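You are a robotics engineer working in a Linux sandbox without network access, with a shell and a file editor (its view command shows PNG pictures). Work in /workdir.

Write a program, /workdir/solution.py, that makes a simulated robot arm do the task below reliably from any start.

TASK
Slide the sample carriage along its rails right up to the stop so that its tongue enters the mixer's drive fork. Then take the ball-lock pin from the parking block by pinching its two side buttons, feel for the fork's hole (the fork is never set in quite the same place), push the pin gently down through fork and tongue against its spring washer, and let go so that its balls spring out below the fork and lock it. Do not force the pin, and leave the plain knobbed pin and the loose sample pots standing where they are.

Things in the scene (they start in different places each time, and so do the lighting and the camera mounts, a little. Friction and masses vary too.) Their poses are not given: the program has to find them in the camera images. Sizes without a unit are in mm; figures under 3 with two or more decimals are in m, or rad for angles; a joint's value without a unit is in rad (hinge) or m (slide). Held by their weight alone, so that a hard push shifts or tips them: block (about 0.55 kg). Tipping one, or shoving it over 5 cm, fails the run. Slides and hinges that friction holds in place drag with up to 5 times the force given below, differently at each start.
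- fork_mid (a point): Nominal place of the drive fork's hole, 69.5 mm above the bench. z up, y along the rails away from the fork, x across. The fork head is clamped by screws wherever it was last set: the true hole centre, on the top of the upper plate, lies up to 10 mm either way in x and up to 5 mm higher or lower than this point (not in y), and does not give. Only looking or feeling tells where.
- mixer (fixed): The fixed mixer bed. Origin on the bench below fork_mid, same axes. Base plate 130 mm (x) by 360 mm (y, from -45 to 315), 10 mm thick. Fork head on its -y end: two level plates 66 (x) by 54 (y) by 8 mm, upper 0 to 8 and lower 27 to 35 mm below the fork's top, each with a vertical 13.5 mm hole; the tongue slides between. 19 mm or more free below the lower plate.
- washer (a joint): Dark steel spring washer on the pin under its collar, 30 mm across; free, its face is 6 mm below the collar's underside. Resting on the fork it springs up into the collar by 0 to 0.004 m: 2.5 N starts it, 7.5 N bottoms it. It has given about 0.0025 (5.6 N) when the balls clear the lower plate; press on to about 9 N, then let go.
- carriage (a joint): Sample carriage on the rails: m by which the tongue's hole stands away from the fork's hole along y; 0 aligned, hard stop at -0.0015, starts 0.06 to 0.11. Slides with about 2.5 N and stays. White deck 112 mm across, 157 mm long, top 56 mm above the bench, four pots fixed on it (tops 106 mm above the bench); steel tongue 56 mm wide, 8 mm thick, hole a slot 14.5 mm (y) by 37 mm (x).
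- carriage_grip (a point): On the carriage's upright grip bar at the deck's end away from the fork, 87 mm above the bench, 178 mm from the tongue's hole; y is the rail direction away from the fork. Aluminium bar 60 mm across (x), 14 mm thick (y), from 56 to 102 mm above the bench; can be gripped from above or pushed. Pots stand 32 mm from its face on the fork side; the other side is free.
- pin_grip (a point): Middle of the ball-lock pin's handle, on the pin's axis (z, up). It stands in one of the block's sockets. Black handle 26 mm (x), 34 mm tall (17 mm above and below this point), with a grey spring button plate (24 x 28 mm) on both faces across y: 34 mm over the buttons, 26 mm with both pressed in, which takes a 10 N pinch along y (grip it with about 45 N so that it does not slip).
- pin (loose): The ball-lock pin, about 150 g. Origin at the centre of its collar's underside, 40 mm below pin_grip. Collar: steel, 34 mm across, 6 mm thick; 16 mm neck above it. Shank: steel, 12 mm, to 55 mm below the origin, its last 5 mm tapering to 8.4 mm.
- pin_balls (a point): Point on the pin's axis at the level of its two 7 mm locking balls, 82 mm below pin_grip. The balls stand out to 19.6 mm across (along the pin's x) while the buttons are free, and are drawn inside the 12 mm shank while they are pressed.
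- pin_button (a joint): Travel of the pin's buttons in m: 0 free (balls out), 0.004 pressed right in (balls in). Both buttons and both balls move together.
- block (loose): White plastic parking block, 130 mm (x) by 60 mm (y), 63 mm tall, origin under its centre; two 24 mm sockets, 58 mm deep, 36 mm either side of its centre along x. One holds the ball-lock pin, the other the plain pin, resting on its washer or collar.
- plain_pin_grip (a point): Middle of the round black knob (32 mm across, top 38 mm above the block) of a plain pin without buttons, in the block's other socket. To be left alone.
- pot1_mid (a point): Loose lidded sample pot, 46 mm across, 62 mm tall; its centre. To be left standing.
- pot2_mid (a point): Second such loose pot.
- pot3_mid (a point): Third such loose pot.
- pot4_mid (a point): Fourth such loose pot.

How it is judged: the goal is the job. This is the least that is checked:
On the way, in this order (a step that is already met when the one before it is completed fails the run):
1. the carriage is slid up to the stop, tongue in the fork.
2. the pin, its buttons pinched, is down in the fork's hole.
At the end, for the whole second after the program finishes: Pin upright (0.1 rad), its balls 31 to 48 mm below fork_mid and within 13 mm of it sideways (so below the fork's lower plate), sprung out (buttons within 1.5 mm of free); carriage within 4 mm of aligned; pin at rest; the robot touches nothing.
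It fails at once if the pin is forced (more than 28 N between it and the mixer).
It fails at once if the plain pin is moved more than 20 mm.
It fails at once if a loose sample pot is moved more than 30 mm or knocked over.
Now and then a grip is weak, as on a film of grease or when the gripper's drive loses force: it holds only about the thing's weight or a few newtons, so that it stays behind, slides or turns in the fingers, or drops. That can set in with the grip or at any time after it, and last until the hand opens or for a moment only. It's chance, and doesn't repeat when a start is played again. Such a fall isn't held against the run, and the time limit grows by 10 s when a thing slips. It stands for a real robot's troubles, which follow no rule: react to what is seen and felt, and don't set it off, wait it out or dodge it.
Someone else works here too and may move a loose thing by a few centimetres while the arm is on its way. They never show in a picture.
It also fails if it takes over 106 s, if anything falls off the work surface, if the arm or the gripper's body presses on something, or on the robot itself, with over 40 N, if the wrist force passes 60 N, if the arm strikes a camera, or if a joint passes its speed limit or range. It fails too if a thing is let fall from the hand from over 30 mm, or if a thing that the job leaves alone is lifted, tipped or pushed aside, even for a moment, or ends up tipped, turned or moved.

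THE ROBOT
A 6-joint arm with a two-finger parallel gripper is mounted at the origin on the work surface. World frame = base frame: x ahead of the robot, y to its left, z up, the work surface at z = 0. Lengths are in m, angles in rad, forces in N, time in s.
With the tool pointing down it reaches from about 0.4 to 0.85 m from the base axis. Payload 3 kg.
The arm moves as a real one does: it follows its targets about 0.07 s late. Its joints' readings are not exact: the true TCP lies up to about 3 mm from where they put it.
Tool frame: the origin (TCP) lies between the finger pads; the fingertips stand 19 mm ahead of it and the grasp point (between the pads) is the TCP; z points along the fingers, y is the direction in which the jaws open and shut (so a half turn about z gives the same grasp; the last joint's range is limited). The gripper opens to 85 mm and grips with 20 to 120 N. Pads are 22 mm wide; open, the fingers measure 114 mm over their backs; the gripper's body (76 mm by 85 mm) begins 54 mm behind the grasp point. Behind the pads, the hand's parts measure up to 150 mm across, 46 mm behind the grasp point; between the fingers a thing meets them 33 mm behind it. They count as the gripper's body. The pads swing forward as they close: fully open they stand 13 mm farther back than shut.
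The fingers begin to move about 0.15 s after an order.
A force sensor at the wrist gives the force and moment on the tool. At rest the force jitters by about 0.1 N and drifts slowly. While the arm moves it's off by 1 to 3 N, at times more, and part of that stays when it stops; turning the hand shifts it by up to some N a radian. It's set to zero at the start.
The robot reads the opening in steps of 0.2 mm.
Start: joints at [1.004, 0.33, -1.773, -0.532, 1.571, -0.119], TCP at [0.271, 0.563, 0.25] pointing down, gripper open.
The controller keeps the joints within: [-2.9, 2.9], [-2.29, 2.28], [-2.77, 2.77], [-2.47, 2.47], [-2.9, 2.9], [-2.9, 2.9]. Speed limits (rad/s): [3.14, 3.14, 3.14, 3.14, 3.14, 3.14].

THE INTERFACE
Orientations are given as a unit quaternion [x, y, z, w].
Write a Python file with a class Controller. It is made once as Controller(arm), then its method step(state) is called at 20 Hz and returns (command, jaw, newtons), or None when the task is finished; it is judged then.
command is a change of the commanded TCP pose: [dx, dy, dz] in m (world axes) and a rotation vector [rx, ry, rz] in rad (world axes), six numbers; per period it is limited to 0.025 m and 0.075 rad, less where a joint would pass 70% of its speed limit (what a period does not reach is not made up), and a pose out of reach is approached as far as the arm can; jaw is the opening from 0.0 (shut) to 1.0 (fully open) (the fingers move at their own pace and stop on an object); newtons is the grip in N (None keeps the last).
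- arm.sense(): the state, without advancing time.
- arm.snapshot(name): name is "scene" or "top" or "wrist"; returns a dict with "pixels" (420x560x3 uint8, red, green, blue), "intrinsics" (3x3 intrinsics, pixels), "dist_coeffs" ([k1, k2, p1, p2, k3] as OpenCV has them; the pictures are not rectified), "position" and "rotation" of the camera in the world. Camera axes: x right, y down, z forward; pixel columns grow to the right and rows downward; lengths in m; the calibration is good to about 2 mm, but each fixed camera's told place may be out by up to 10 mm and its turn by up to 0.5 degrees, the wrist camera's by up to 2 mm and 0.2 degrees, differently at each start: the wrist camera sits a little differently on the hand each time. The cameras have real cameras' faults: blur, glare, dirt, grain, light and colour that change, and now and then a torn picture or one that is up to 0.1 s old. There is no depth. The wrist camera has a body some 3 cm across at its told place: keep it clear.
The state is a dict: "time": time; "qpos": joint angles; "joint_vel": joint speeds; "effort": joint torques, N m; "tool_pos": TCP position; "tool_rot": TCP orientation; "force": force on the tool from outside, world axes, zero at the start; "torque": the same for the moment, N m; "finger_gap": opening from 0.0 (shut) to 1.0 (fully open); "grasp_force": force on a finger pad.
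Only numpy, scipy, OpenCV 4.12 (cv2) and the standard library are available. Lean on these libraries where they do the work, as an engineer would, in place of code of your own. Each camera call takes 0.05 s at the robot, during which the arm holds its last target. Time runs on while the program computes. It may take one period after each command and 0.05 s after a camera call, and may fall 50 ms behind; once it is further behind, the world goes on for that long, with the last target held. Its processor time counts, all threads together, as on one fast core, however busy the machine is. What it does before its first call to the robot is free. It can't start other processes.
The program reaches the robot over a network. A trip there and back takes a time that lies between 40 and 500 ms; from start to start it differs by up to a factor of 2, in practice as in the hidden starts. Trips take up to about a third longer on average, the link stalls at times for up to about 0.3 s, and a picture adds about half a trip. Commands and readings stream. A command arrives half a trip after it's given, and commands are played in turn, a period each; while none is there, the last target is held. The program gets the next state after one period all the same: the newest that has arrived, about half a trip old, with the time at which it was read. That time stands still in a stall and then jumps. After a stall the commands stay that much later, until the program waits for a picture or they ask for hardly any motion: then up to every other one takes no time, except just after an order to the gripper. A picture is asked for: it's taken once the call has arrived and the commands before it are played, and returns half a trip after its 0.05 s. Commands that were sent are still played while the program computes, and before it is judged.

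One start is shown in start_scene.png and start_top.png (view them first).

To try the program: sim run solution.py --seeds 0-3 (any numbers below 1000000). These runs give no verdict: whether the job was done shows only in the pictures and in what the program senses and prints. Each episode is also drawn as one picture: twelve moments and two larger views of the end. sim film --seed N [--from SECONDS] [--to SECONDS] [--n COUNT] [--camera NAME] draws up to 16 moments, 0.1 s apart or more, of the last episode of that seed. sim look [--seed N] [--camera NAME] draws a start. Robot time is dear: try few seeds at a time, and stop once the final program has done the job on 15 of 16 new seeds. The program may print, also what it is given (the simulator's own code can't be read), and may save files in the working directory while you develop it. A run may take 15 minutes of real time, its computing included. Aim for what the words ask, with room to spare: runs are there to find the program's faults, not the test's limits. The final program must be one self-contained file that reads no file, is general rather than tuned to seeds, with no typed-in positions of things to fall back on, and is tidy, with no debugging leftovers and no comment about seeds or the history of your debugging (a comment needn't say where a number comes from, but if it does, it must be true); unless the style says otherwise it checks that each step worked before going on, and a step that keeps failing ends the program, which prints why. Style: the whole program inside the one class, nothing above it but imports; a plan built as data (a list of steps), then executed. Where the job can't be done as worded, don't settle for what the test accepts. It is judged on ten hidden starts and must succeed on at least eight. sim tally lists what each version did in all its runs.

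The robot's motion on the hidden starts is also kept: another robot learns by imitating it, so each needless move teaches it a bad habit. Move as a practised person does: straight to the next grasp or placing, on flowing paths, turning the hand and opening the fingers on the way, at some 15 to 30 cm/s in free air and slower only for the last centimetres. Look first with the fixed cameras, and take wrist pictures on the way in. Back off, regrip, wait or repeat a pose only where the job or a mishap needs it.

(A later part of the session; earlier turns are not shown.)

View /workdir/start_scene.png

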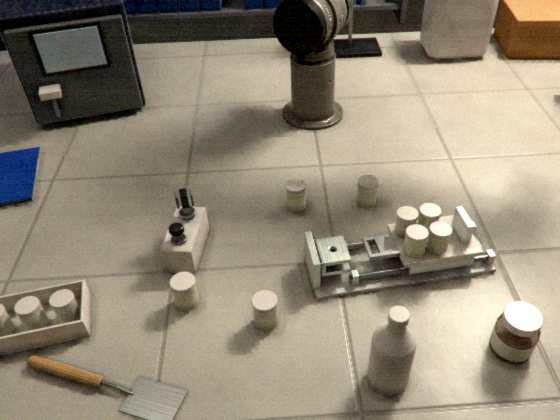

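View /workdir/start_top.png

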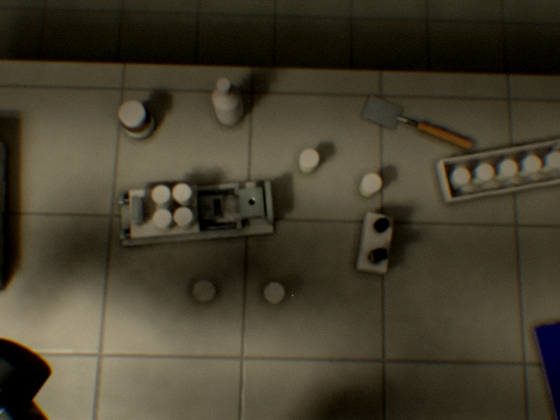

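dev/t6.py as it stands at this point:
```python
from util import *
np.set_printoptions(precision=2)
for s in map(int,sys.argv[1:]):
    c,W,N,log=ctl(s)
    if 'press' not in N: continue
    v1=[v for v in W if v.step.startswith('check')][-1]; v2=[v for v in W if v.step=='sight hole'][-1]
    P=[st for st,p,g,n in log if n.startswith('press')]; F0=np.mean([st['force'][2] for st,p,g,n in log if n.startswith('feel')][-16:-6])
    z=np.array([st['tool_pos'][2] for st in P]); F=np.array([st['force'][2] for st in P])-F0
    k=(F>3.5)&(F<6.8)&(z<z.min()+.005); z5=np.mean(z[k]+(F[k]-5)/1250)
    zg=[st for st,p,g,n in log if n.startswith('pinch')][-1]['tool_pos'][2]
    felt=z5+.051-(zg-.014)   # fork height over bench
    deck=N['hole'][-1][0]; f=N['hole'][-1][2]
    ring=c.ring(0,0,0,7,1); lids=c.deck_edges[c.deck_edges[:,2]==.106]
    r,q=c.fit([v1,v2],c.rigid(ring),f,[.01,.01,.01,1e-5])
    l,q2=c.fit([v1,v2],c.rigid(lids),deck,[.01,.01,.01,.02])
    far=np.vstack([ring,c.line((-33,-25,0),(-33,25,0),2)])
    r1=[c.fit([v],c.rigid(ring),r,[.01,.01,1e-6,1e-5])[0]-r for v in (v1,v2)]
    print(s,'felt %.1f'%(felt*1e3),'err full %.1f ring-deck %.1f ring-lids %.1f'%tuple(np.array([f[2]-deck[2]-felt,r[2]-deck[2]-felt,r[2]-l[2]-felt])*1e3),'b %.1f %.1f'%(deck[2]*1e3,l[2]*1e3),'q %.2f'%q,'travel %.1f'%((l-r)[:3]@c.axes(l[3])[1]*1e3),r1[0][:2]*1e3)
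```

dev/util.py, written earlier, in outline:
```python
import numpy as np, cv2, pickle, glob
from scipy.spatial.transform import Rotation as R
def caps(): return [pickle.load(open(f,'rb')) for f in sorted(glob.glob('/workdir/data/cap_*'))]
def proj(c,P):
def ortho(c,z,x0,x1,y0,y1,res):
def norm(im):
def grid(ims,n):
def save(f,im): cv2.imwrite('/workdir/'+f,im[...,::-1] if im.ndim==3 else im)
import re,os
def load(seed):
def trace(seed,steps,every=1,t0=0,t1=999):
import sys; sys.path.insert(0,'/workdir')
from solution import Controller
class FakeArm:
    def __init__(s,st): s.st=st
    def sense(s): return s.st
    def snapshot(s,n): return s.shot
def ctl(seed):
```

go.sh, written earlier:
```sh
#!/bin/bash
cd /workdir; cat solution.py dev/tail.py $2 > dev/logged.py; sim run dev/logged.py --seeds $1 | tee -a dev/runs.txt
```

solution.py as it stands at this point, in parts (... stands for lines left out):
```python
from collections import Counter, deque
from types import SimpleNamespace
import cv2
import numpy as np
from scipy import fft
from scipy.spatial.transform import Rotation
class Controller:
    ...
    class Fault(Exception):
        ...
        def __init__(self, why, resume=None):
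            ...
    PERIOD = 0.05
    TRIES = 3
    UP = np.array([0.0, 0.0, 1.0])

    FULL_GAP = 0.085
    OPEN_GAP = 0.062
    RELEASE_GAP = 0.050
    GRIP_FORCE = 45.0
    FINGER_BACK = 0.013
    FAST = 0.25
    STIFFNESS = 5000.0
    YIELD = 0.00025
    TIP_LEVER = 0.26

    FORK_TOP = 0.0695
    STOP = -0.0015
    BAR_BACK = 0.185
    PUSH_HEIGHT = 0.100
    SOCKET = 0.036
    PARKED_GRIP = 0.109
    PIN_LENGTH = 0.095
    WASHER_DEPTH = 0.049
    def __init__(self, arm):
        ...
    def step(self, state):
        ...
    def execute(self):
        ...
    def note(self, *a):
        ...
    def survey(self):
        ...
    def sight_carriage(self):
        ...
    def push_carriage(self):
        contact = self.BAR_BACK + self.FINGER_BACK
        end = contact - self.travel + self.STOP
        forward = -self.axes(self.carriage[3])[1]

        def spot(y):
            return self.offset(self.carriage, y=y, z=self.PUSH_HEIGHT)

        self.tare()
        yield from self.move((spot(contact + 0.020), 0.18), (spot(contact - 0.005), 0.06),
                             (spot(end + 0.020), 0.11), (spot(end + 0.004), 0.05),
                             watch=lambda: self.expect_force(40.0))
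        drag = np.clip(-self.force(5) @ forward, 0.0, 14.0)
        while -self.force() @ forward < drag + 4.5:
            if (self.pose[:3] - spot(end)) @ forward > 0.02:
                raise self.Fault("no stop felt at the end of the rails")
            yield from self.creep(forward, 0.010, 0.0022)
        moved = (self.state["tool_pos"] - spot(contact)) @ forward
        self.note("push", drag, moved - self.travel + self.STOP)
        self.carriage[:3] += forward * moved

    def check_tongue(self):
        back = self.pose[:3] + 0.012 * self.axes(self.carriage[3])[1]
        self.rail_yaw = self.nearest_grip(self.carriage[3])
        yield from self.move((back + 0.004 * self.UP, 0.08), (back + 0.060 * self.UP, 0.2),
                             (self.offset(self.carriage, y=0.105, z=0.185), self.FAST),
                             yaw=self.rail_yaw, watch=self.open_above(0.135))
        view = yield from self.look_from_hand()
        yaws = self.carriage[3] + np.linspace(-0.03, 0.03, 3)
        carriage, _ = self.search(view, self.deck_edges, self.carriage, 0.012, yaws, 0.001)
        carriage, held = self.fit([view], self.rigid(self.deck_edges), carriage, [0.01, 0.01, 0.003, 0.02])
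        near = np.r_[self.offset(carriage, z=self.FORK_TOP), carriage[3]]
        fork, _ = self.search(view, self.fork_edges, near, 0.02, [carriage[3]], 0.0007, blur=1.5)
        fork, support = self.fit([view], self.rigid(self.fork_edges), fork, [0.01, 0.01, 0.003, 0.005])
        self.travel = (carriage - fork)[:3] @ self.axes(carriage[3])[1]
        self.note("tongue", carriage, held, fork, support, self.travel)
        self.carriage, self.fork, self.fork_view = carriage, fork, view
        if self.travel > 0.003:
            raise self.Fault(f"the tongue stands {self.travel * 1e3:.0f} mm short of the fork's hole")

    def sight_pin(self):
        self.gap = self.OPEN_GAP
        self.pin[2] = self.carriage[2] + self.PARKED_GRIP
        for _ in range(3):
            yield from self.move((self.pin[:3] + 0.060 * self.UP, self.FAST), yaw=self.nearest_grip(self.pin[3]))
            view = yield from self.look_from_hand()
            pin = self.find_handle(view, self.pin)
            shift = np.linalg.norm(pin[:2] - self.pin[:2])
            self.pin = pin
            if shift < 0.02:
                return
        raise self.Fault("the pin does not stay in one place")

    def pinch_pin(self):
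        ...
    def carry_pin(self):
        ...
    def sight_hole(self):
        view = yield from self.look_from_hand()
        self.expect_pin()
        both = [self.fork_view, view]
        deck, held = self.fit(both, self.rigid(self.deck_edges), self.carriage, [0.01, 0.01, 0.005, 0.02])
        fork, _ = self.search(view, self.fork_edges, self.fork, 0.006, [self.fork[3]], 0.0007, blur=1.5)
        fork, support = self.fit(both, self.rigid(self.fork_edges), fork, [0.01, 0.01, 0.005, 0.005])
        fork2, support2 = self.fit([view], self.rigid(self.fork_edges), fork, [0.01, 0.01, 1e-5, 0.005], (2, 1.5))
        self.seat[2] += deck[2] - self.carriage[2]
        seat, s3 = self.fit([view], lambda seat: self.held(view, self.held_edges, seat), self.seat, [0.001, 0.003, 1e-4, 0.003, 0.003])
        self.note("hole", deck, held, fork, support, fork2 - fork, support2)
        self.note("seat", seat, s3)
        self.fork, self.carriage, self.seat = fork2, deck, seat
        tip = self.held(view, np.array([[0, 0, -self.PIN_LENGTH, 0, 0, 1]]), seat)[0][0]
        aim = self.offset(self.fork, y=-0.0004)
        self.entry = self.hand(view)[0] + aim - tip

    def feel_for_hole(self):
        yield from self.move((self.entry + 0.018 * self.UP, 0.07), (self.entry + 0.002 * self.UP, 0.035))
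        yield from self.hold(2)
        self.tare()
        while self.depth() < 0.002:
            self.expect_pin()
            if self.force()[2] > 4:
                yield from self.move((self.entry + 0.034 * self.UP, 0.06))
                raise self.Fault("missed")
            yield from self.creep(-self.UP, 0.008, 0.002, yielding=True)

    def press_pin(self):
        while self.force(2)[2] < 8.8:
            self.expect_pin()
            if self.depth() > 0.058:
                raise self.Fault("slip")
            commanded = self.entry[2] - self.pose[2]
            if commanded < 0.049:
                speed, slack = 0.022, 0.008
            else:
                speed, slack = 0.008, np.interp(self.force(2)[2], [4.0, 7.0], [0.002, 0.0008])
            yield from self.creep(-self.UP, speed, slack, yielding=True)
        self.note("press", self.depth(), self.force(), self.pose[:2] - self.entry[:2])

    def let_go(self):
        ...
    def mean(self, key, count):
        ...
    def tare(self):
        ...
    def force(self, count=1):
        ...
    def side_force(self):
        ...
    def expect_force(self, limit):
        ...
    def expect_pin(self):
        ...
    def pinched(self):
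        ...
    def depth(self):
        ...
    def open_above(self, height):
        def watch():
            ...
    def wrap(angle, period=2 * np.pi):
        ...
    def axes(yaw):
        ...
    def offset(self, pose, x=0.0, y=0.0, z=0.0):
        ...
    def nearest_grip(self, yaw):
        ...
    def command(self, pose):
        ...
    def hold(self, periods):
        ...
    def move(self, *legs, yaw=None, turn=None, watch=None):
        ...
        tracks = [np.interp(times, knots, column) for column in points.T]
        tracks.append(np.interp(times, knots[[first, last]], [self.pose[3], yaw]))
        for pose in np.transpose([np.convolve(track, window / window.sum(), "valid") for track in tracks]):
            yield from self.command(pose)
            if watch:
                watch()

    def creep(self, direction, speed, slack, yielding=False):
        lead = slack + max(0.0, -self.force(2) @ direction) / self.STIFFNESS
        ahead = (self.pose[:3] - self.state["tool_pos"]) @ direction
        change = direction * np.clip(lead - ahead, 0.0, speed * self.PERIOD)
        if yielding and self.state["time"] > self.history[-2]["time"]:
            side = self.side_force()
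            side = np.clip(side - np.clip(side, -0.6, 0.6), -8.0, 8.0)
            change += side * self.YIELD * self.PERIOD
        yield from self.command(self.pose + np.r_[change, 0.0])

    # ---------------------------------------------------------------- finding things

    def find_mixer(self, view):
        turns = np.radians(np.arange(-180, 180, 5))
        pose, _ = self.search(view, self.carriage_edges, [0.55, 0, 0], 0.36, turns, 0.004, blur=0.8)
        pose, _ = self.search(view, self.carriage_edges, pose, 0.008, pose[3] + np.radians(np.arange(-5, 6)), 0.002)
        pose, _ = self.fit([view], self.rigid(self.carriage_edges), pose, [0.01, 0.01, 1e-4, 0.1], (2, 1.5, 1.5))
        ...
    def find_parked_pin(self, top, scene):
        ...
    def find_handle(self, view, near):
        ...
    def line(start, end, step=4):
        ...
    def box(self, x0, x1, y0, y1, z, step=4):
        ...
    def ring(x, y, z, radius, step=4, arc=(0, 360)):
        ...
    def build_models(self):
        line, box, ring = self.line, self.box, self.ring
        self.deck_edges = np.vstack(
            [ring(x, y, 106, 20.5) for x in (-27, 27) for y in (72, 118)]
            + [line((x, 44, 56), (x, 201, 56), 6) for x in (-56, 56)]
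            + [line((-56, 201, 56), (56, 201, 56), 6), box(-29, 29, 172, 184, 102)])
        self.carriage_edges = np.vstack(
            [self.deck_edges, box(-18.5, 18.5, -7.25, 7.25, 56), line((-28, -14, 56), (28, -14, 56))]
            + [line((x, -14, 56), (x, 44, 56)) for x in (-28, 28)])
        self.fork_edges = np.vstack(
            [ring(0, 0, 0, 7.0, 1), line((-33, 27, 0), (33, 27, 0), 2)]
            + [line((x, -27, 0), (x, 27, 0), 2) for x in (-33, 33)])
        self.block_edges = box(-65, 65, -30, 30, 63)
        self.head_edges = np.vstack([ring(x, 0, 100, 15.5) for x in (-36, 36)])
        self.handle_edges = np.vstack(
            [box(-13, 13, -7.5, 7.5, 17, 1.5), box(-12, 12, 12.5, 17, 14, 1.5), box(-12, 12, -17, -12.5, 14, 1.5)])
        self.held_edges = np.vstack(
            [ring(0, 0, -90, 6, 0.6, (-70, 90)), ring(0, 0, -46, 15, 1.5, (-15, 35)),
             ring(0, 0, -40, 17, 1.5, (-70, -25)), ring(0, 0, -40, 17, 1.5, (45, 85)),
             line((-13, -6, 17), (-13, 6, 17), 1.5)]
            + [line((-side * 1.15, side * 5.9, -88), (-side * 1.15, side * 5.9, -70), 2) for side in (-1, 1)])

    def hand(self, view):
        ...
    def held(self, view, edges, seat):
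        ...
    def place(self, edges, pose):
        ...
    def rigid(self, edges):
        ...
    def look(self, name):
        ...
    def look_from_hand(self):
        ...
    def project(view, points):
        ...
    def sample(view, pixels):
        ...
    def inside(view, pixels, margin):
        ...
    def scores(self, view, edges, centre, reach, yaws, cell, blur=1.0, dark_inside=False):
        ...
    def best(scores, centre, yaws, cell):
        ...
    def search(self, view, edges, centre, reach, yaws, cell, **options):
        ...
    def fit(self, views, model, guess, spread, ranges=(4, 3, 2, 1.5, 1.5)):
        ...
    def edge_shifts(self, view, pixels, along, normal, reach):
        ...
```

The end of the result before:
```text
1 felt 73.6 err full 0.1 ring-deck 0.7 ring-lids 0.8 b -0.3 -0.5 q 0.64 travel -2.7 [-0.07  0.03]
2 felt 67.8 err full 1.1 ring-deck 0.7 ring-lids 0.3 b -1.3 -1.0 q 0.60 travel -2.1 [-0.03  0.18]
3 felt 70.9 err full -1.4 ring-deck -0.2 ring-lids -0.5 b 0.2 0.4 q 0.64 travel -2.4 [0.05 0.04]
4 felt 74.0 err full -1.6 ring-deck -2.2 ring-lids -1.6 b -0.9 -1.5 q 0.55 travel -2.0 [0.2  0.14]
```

```bash
cd /workdir; python3 - <<'E'
s=open('solution.py').read()
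def rep(a,b):
    global s
    assert a in s,a
    s=s.replace(a,b)
rep("(spot(end + 0.020), 0.11), (spot(end + 0.004), 0.05),","(spot(end + 0.018), 0.11), (spot(end + 0.003), 0.045),")
rep("drag + 4.5","drag + 3.5")
rep("yield from self.creep(forward, 0.010, 0.0022)","yield from self.creep(forward, 0.005)")
rep('''        yield from self.move((back + 0.004 * self.UP, 0.08), (back + 0.060 * self.UP, 0.2),''','''        yield from self.move((back, 0.05), (back + 0.060 * self.UP, 0.2),''')
a=s.index("        fork, support = self.fit([view], self.rigid(self.fork_edges), fork, [0.01, 0.01, 0.003, 0.005])"); b=s.index("    def sight_pin")
s=s[:a]+'''        fork, support = self.fit([view], self.rigid(self.rim_edges), fork, [0.01, 0.01, 1e-5, 1e-5])
        rail = self.axes(carriage[3])[1]
        ray = fork[:3] - view.pos
        fork[:3] += ray * ((carriage - fork)[:3] @ rail - self.STOP) / (ray @ rail)
        self.note("tongue", carriage, held, fork, support)
        self.carriage, self.fork, self.fork_view = carriage, fork, view
        if abs(fork[2] - carriage[2] - self.FORK_TOP) > 0.009:
            raise self.Fault("the tongue is not in the fork")

'''+s[b:]
rep("fork, support = self.fit(both, self.rigid(self.fork_edges), fork, [0.01, 0.01, 0.005, 0.005])","fork, support = self.fit(both, self.rigid(self.rim_edges), fork, [0.01, 0.01, 0.005, 1e-5])")
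rep("fork2, support2 = self.fit([view], self.rigid(self.fork_edges), fork, [0.01, 0.01, 1e-5, 0.005], (2, 1.5))","fork2, support2 = self.fit([view], self.rigid(self.hole_edges), fork, [0.01, 0.01, 1e-5, 1e-5], (2, 1.5))")
a=s.index("        self.fork_edges = np"); b=s.index("        self.block_edges =")
s=s[:a]+'''        self.rim_edges = np.vstack([ring(0, 0, 0, 7.0, 1), line((-32.8, -25, 0), (-32.8, 25, 0), 3)])
        self.hole_edges = np.vstack([self.rim_edges, line((-30, 26.8, 0), (30, 26.8, 0), 2)])
        self.fork_edges = np.vstack([self.hole_edges, line((33, -27, 0), (33, 27, 0), 2)])
'''+s[b:]
rep("yield from self.creep(-self.UP, 0.008, 0.002, yielding=True)","yield from self.creep(-self.UP, 0.008, 0.0014, yielding=True)")
rep("self.force(2)[2] < 8.8","self.force(2)[2] < 8.2")
a=s.index("            commanded = self.entry[2] - self.pose[2]"); b=s.index('        self.note("press"')
s=s[:a]+'''            if self.entry[2] - self.pose[2] < 0.050:
                yield from self.creep(-self.UP, 0.022, 0.009, yielding=True)
            else:
                room = np.clip((6.8 - self.force(2)[2]) / 1250, 0.0, 0.0036)
                yield from self.creep(-self.UP, 0.012, room, yielding=True)
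'''+s[b:]
a=s.index('    def creep(self'); b=s.index('    # ---------------------------------------------------------------- finding')
s=s[:a]+'''    def creep(self, direction, speed, room=None, yielding=False):
        change = np.zeros(3)
        if self.state["time"] > self.history[-2]["time"]:
            advance = speed * self.PERIOD
            if room is not None:
                ahead = (self.pose[:3] - self.state["tool_pos"]) @ direction
                advance = np.clip(room - ahead, self.CRAWL * self.PERIOD, advance)
            change += direction * advance
            if yielding:
                side = self.side_force()
                side = np.clip(side - np.clip(side, -0.6, 0.6), -8.0, 8.0)
                change += side * self.YIELD * self.PERIOD
        yield from self.command(self.pose + np.r_[change, 0.0])

'''+s[b:]
rep("    STIFFNESS = 5000.0\n","    CRAWL = 0.0008\n")
open('solution.py','w').write(s)
E
dev/go.sh 5-12 | grep -v 'survey\|pkl\|drawn'
```

```text
seed 5: ran (26.1 s, 0.42 s of it while the program computed)
  peaks (forces smoothed over 0.04 s; joint_speed as a share of its limit): {'wrist_N': 26.52, 'joint_speed': 0.34}
  printed:
    3.5 carriage [ 0.5928  0.0501 -0.0013 -0.0861] 0.3394 0.5815
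    6.8 push 9.6034 -0.0009
    8.4 tongue [ 0.5865 -0.0133 -0.0017 -0.0919] 0.5291 [ 0.5848 -0.0117  0.0667 -0.0919] 0.6684
    10.9 handle [ 0.5012 -0.3238  0.1073  0.4964] 0.6869 0.4845
    13.1 pinch [-0.0002 -0.0001 -0.0006  0.      0.    ] 24.6878 50.4620 [-0.5901  1.0199  2.5859]
    15.6 hole [ 0.5867 -0.0132 -0.0012 -0.0933] 0.5091 [ 0.5854 -0.0108  0.0684 -0.0919] 0.5619 [-0.0003 -0.0003 -0.      0.    ] 0.5810
    15.6 seat [ 0.     -0.001  -0.0001 -0.0003  0.0006] 0.5097
    23.1 press 0.0534 [-0.4669 -1.387   8.9707] [-0.     -0.0006]
    24.5 s: done.
seed 6: ran (25.53 s, 0.42 s of it while the program computed)
  peaks (forces smoothed over 0.04 s; joint_speed as a share of its limit): {'wrist_N': 18.99, 'joint_speed': 0.29}
  printed:
    3.3 carriage [ 0.5758  0.0495 -0.0005 -0.0445] 0.2696 0.4024
    6.7 push 9.5003 -0.0028
    8.2 tongue [ 0.57   -0.0595  0.0019 -0.0548] 0.4400 [ 0.5716 -0.0581  0.0713 -0.0548] 0.5110
    10.4 handle [ 0.5269 -0.2943  0.1109  0.0427] 0.7472 0.4760
    12.4 pinch [-0.0001  0.0001 -0.0007  0.      0.    ] 24.6878 49.9980 [-0.2316  1.4633  2.3872]
    14.6 hole [ 0.5696 -0.0595  0.0019 -0.0566] 0.3840 [ 0.5724 -0.0572  0.0733 -0.0548] 0.5121 [-0.     -0.0003  0.      0.    ] 0.5876
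    14.6 seat [-0.001  -0.001  -0.0007  0.0009  0.0011] 0.5871
    22.6 press 0.0526 [ 0.6043 -0.4829  9.6568] [-0.0001 -0.    ]
    24.0 s: done.
seed 7: ran (26.51 s, 0.41 s of it while the program computed)
  peaks (forces smoothed over 0.04 s; joint_speed as a share of its limit): {'wrist_N': 30.74, 'joint_speed': 0.17}
  printed:
    3.5 carriage [ 0.5843  0.0715 -0.0006 -0.1089] 0.2981 0.5630
    6.9 push 11.4648 -0.0019
    8.4 tongue [ 0.5754 -0.0034  0.0001 -0.1103] 0.5953 [ 0.5829 -0.0027  0.0644 -0.1103] 0.6336
    10.8 handle [ 0.5764 -0.2775  0.1091 -0.1013] 0.5577 0.4617
    13.1 pinch [-0.0001  0.     -0.0006  0.      0.    ] 24.6878 50.1671 [0.935  0.7469 2.3827]
    15.4 hole [ 0.575  -0.0033 -0.0001 -0.1108] 0.5626 [ 0.5831 -0.002   0.0658 -0.1103] 0.5938 [-0.0002 -0.0002  0.      0.    ] 0.6400
    15.4 seat [-0.0008  0.     -0.0008 -0.001   0.0031] 0.4867
    23.4 press 0.0537 [-1.138   0.5684  8.835 ] [-0.0001 -0.0002]
    24.8 s: done.
seed 8: ran (27.69 s, 0.41 s of it while the program computed)
  peaks (forces smoothed over 0.04 s; joint_speed as a share of its limit): {'wrist_N': 20.27, 'joint_speed': 0.24}
  printed:
    3.3 carriage [ 0.5451  0.1082 -0.0006  0.1158] 0.3290 0.4675
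    7.4 push 12.4870 -0.0007
    8.9 tongue [ 0.5562  0.0052 -0.0009  0.1116] 0.5339 [0.5534 0.0064 0.0679 0.1116] 0.5062
    11.6 handle [ 0.4579 -0.3166  0.1081  0.1478] 0.6103 0.6069
    13.7 pinch [-0.0003 -0.0001 -0.0007  0.      0.    ] 24.6878 50.4293 [-1.3231 -0.3672  1.8112]
    16.2 hole [ 0.5566  0.0053 -0.0004  0.112 ] 0.4592 [0.5546 0.0073 0.0706 0.1116] 0.5799 [-0.      0.0002  0.      0.    ] 0.5920
    16.2 seat [-0.0005 -0.0002 -0.0002 -0.0003  0.002 ] 0.6254
    24.5 press 0.0544 [-0.5873 -1.1967  8.7152] [-0.     -0.0003]
    25.8 s: done.
seed 9: ran (26.87 s, 0.38 s of it while the program computed)
  peaks (forces smoothed over 0.04 s; joint_speed as a share of its limit): {'wrist_N': 16.38, 'joint_speed': 0.32}
  printed:
    3.5 carriage [0.5799 0.031  0.0006 0.1063] 0.3049 0.4444
    7.1 push 5.9461 -0.0014
    8.6 tongue [ 0.5898 -0.0653 -0.0002  0.1045] 0.4546 [ 0.5977 -0.0629  0.0721  0.1045] 0.3961
    11.1 handle [ 0.5123 -0.3296  0.1088  0.4743] 0.6904 0.5402
    13.4 pinch [-0.0002 -0.0001 -0.0006  0.      0.    ] 24.6878 50.2918 [-0.0259  1.2539  2.4396]
    15.7 hole [ 0.5899 -0.0652  0.0003  0.1036] 0.4344 [ 0.5984 -0.0622  0.0738  0.1045] 0.4723 [ 0.     -0.0001  0.      0.    ] 0.6534
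    15.7 seat [-0.0002 -0.0011 -0.     -0.0011  0.0003] 0.3983
    23.8 press 0.0527 [-0.3711 -0.4215  8.4976] [-0.     -0.0002]
    25.1 s: done.
seed 10: ran (26.37 s, 0.38 s of it while the program computed)
  peaks (forces smoothed over 0.04 s; joint_speed as a share of its limit): {'wrist_N': 26.28, 'joint_speed': 0.36}
  printed:
    3.6 carriage [ 0.6064  0.0145 -0.0016 -0.1386] 0.3120 0.5514
    7.6 push 10.8399 0.0007
    9.1 tongue [ 0.5931 -0.0711 -0.0024 -0.1405] 0.5016 [ 0.5857 -0.0685  0.0688 -0.1405] 0.5789
    11.3 handle [ 0.5776 -0.293   0.1066  0.5204] 0.6620 0.5407
    13.4 pinch [ 0.0006  0.0005 -0.0006  0.      0.    ] 24.8988 50.6068 [-1.0824 -0.3221  2.1858]
    15.5 hole [ 0.5934 -0.0709 -0.0016 -0.1407] 0.4415 [ 0.5871 -0.0675  0.0714 -0.1405] 0.6119 [-0.     -0.0003 -0.     -0.    ] 0.6388
    15.5 seat [ 0.0002  0.0007  0.0002 -0.0005  0.0015] 0.5627
    23.3 press 0.0539 [-0.2016 -0.949   8.587 ] [-0.0006 -0.    ]
    24.7 s: done.
seed 11: ran (24.85 s, 0.38 s of it while the program computed)
  peaks (forces smoothed over 0.04 s; joint_speed as a share of its limit): {'wrist_N': 30.44, 'joint_speed': 0.31}
  printed:
    3.4 carriage [ 0.5558  0.0225 -0.0012 -0.1901] 0.2870 0.4626
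    6.4 push 6.3294 -0.0025
    8.0 tongue [ 0.5429 -0.0439 -0.     -0.1975] 0.4618 [ 0.5516 -0.0441  0.0646 -0.1975] 0.5426
    10.1 handle [ 0.5078 -0.2663  0.109  -0.4407] 0.5605 0.2711
    12.2 pinch [-0.0001 -0.0002 -0.0007  0.      0.    ] 24.6878 50.3092 [-0.5145  0.7686  2.3559]
    14.2 hole [ 0.5429 -0.0441 -0.0002 -0.1972] 0.4459 [ 0.5519 -0.0437  0.0657 -0.1975] 0.5124 [-0.0001  0.0003  0.      0.    ] 0.5317
    14.2 seat [-0.0016 -0.0014 -0.0009 -0.0001  0.0045] 0.4946
    21.9 press 0.0530 [-1.8059 -0.7347  8.8728] [-0.  0.]
    23.3 s: done.
seed 12: ran (26.55 s, 0.37 s of it while the program computed)
  peaks (forces smoothed over 0.04 s; joint_speed as a share of its limit): {'wrist_N': 32.91, 'joint_speed': 0.25}
  printed:
    3.4 carriage [ 0.5636  0.078  -0.0003 -0.1275] 0.2495 0.5675
    7.3 push 11.2503 0.0004
    8.9 tongue [ 0.553   0.0007 -0.0004 -0.1272] 0.5511 [ 0.5474  0.0029  0.0704 -0.1272] 0.6389
    11.2 handle [ 0.4354 -0.2576  0.1086 -0.3833] 0.6052 0.5050
    13.3 pinch [-0.0002 -0.0002 -0.0007  0.      0.    ] 24.6878 50.1522 [0.6138 2.5945 2.0286]
    15.6 hole [ 0.5531  0.0008 -0.0002 -0.1269] 0.4408 [ 0.5483  0.0038  0.0724 -0.1272] 0.6273 [-0.      0.0003  0.     -0.    ] 0.6231
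    15.6 seat [-0.0007 -0.0001 -0.0005  0.0009  0.0021] 0.4088
    23.5 press 0.0537 [-0.4969 -0.639   8.5869] [-0.  0.]
    24.9 s: done.
8 run
```

```bash
cd /workdir/dev; python3 t6.py 5 6 7 8 9 10 11 12; cat > t7.py <<'E'
from util import *
np.set_printoptions(precision=2)
for k,c in enumerate(caps()):
    for n in ['top','scene']:
        a,b=[x['pixels'].astype(np.float32).mean(2) for x in c[n]]
        sh=[cv2.phaseCorrelate(a[i:i+60],b[i:i+60])[0] for i in range(0,420,60)]
        if np.abs(sh).max()>.7: print(k,n,np.array(sh).T)
ims=[]
for s in range(5,13):
    c,W,N,log=ctl(s); v=W[5]
    ims.append(draw(v,[c.place(c.handle_edges,N['handle'][0][0])[0]],(230,170,160,160),3))
for s in range(5,13):
    c,W,N,log=ctl(s); v=W[6]; seat=N['seat'][0][0].copy()
    tip=c.ring(0,0,-90,6,.6,(-70,90))
    x,q=c.fit([v],lambda x:c.held(v,tip,x),seat*[1,1,1,0,0],[.003,.003,1e-6,1e-6,1e-6])
    out=[]
    for E in [c.ring(0,0,-40,17,1.5,(-70,-25)),c.ring(0,0,-40,17,1.5,(45,85)),c.ring(0,0,-46,15,1.5,(-15,35)),c.line((-13,-6,17),(-13,6,17),1)]:
        nrm=np.c_[E[:,4],-E[:,3],0*E[:,0],np.zeros((len(E),3))]
        d,q2=c.fit([v],lambda d:c.held(v,E+nrm*d[0],x),[0.],[.003],(8,5,3,2)); out+=[d[0]*1e3]
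    print(s,x[:3]*1e3,'pinch',N['pinch'][0][0][:3]*1e3,np.array(out))
    ims.append(draw(v,[c.held(v,c.held_edges,x)[0]],(230,170,160,160),3))
save('m.png',grid(ims,4))
E
python3 t7.py; python3 -c "
from util import *
trace(9,['feel','press'],4)"
```

View /workdir/m.png

```text
5 felt 70.2 err full -0.6 ring-deck -0.3 ring-lids 0.3 b -1.2 -1.7 q 0.64 travel -2.4 [-0.2  0.1]
6 felt 72.4 err full -1.0 ring-deck -1.0 ring-lids -0.5 b 1.9 1.4 q 0.59 travel -2.5 [0.12 0.06]
7 felt 65.5 err full 0.4 ring-deck 0.7 ring-lids 0.5 b -0.1 0.1 q 0.67 travel -2.3 [0.16 0.01]
8 felt 70.0 err full 1.0 ring-deck 0.9 ring-lids 1.0 b -0.4 -0.5 q 0.59 travel -2.1 [-0.14  0.15]
9 felt 74.0 err full -0.6 ring-deck -0.6 ring-lids 0.0 b 0.3 -0.3 q 0.59 travel -2.0 [-0.12  0.08]
10 felt 72.6 err full 0.4 ring-deck 0.2 ring-lids 0.2 b -1.6 -1.6 q 0.68 travel -2.4 [0.01 0.04]
11 felt 66.3 err full -0.3 ring-deck 0.2 ring-lids 1.0 b -0.2 -1.1 q 0.51 travel -2.1 [0.07 0.28]
12 felt 72.5 err full 0.2 ring-deck 0.3 ring-lids -0.5 b -0.2 0.6 q 0.77 travel -2.3 [0.15 0.01]
5 [-0.06 -1.05 -0.06] pinch [-0.23 -0.11 -0.05] [-0.18 -0.15 -3.47  1.79]
6 [-1.11 -0.92 -0.68] pinch [-0.09  0.07 -0.68] [-0.27 -0.32  0.36  2.29]
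7 [-1.24 -0.24 -0.81] pinch [-0.08  0.04 -0.79] [-0.43 -0.04 -2.17  1.83]
8 [-0.77 -0.24 -0.17] pinch [-0.26 -0.13 -0.16] [-0.26  0.07  0.31  1.82]
9 [-0.32 -1.29 -0.03] pinch [-0.23 -0.12 -0.02] [-0.33  0.15  0.43  2.1 ]
10 [-0.    0.68  0.16] pinch [0.62 0.52 0.17] [-0.48 -0.08  0.12  2.  ]
11 [-2.17 -1.49 -0.87] pinch [-0.14 -0.22 -0.86] [-0.41  0.15  0.43  2.32]
12 [-0.86 -0.06 -0.49] pinch [-0.17 -0.2  -0.47] [-0.93 -0.42  0.01  1.15]
16.20 feel  z198.5 [0.05 0.16 3.27] [-1.16 -1.07 -1.69] [ 0.00 -0.01  0.02] 0 24.7 49.9
16.39 feel  z188.3 [-0.38 -0.74 12.96] [-0.51 -0.55 -1.34] [-0.00 -0.01  0.02] 0 24.7 49.9
16.58 feel  z180.0 [ 1.19 -1.35 16.99] [-0.32 -0.80 -1.95] [-0.03 -0.03  0.03] 0 24.7 49.9
16.78 feel  z173.4 [ 1.05  0.03 12.46] [-1.83 -1.47 -1.46] [ 0.01 -0.01  0.03] 0 24.7 49.9
16.99 feel  z170.9 [0.49 0.32 6.75] [-1.23 -1.79 -2.29] [ 0.01 -0.01  0.03] 0 24.7 49.9
17.20 feel  z170.8 [0.23 0.38 1.40] [-1.18 -0.95 -1.73] [ 0.00 -0.01  0.02] 0 24.7 49.9
17.40 feel  z170.0 [0.21 0.38 1.42] [-0.87 -1.01 -1.67] [ 0.01 -0.01  0.02] 0 24.7 49.9
17.60 feel  z169.7 [0.25 0.37 1.40] [-1.01 -1.27 -1.43] [ 0.01 -0.02  0.01] 0 24.7 49.9
17.77 feel  z169.0 [0.14 0.40 1.42] [-0.92 -1.19 -1.31] [ 0.01 -0.00  0.02] 0 24.7 49.9
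18.00 feel  z168.3 [0.08 0.14 1.40] [-0.85 -1.02 -1.57] [ 0.01 -0.00  0.02] 0 24.7 49.9
18.20 feel  z168.0 [0.11 0.14 1.40] [-1.07 -0.86 -1.44] [0.01 0.00 0.02] 0 24.7 49.9
18.38 feel  z167.3 [0.08 0.14 1.40] [-1.08 -0.89 -1.37] [0.01 0.01 0.03] 0 24.7 49.9
18.59 feel  z166.7 [0.10 0.14 1.40] [-0.74 -0.74 -1.42] [ 0.00 -0.01  0.02] 0 24.7 49.9
18.79 feel  z166.3 [0.10 0.14 1.40] [-0.97 -0.98 -1.52] [ 0.00 -0.00  0.01] 0 24.7 49.9
18.98 feel  z165.7 [0.09 0.14 1.40] [-1.13 -0.85 -1.42] [-0.00 -0.01  0.02] 0 24.7 49.9
19.20 press z164.3 [0.10 0.14 2.26] [-1.23 -1.08 -1.39] [ 0.00 -0.00  0.02] 0 24.7 49.9
19.39 press z159.9 [0.09 0.14 6.16] [-0.71 -1.07 -1.52] [-0.00 -0.01  0.03] 0 24.7 49.9
19.60 press z155.5 [0.09 0.14 7.53] [-1.41 -1.33 -1.60] [ 0.01 -0.01  0.02] 0 24.7 49.9
19.77 press z151.1 [0.08 0.15 8.20] [-0.77 -1.00 -1.10] [-0.01 -0.01  0.02] 0 24.7 49.9
19.98 press z146.7 [0.07 0.15 8.01] [-1.51 -0.70 -1.28] [-0.00  0.03  0.02] 0 24.7 49.9
20.19 press z142.3 [0.09 0.14 7.85] [-0.60 -0.94 -1.69] [0.00 0.05 0.02] 0 24.7 49.9
20.39 press z137.9 [0.15 0.12 7.92] [-0.67 -1.23 -1.06] [-0.24 -0.04  0.03] 0 24.7 49.9
20.59 press z133.5 [0.15 0.12 7.93] [-0.73 -2.00 -1.27] [-0.39 -0.04  0.02] 0 24.7 49.9
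20.79 press z129.1 [0.10 0.12 7.88] [-0.86 -2.27 -1.48] [-0.38 -0.04  0.02] 0 24.7 49.9
21.00 press z125.8 [0.09 0.14 6.57] [-0.84 -2.93 -1.61] [-0.37 -0.05  0.03] 0 24.7 49.9
21.20 press z121.4 [0.11 0.10 8.05] [-0.65 -1.97 -1.56] [-0.25 -0.03  0.02] 0 24.7 49.9
21.40 press z118.1 [0.08 0.13 6.97] [-1.11 -2.23 -1.00] [-0.28 -0.03  0.03] 0 24.7 49.9
21.60 press z117.3 [0.09 0.16 3.29] [-0.82 -2.20 -1.66] [-0.29 -0.04  0.02] 0 24.7 49.9
21.77 press z116.6 [0.29 0.12 2.22] [-1.90 -1.48  2.88] [-0.14  0.20  0.03] 0 24.7 50.3
22.00 press z116.4 [0.31 0.12 1.11] [-1.73 -1.47  4.61] [-0.13  0.16  0.03] 0 24.7 50.5
22.18 press z116.3 [0.28 0.13 1.06] [-1.05 -1.69  4.70] [-0.16  0.03  0.02] 0 24.7 50.5
22.38 press z116.1 [0.25 0.14 1.02] [-0.42 -1.75  5.04] [-0.20 -0.12  0.02] 0 24.7 50.5
22.60 press z116.0 [0.26 0.15 1.01] [-0.37 -1.70  5.11] [-0.19 -0.08  0.02] 0 24.7 50.5
22.79 press z115.8 [0.26 0.15 1.03] [-0.60 -1.81  5.33] [-0.19 -0.05  0.02] 0 24.7 50.5
23.01 press z115.6 [0.27 0.16 1.03] [-0.79 -1.78  5.55] [-0.17 -0.02  0.03] 0 24.7 50.6
23.18 press z115.5 [0.28 0.16 1.06] [-0.89 -1.82  5.68] [-0.17 -0.00  0.03] 0 24.7 50.6
23.39 press z115.3 [0.28 0.16 1.07] [-0.86 -1.73  5.77] [-0.17  0.03  0.02] 0 24.7 50.6
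23.60 press z115.2 [0.29 0.16 1.07] [-1.23 -1.60  6.09] [-0.15  0.05  0.03] 0 24.7 50.6
```

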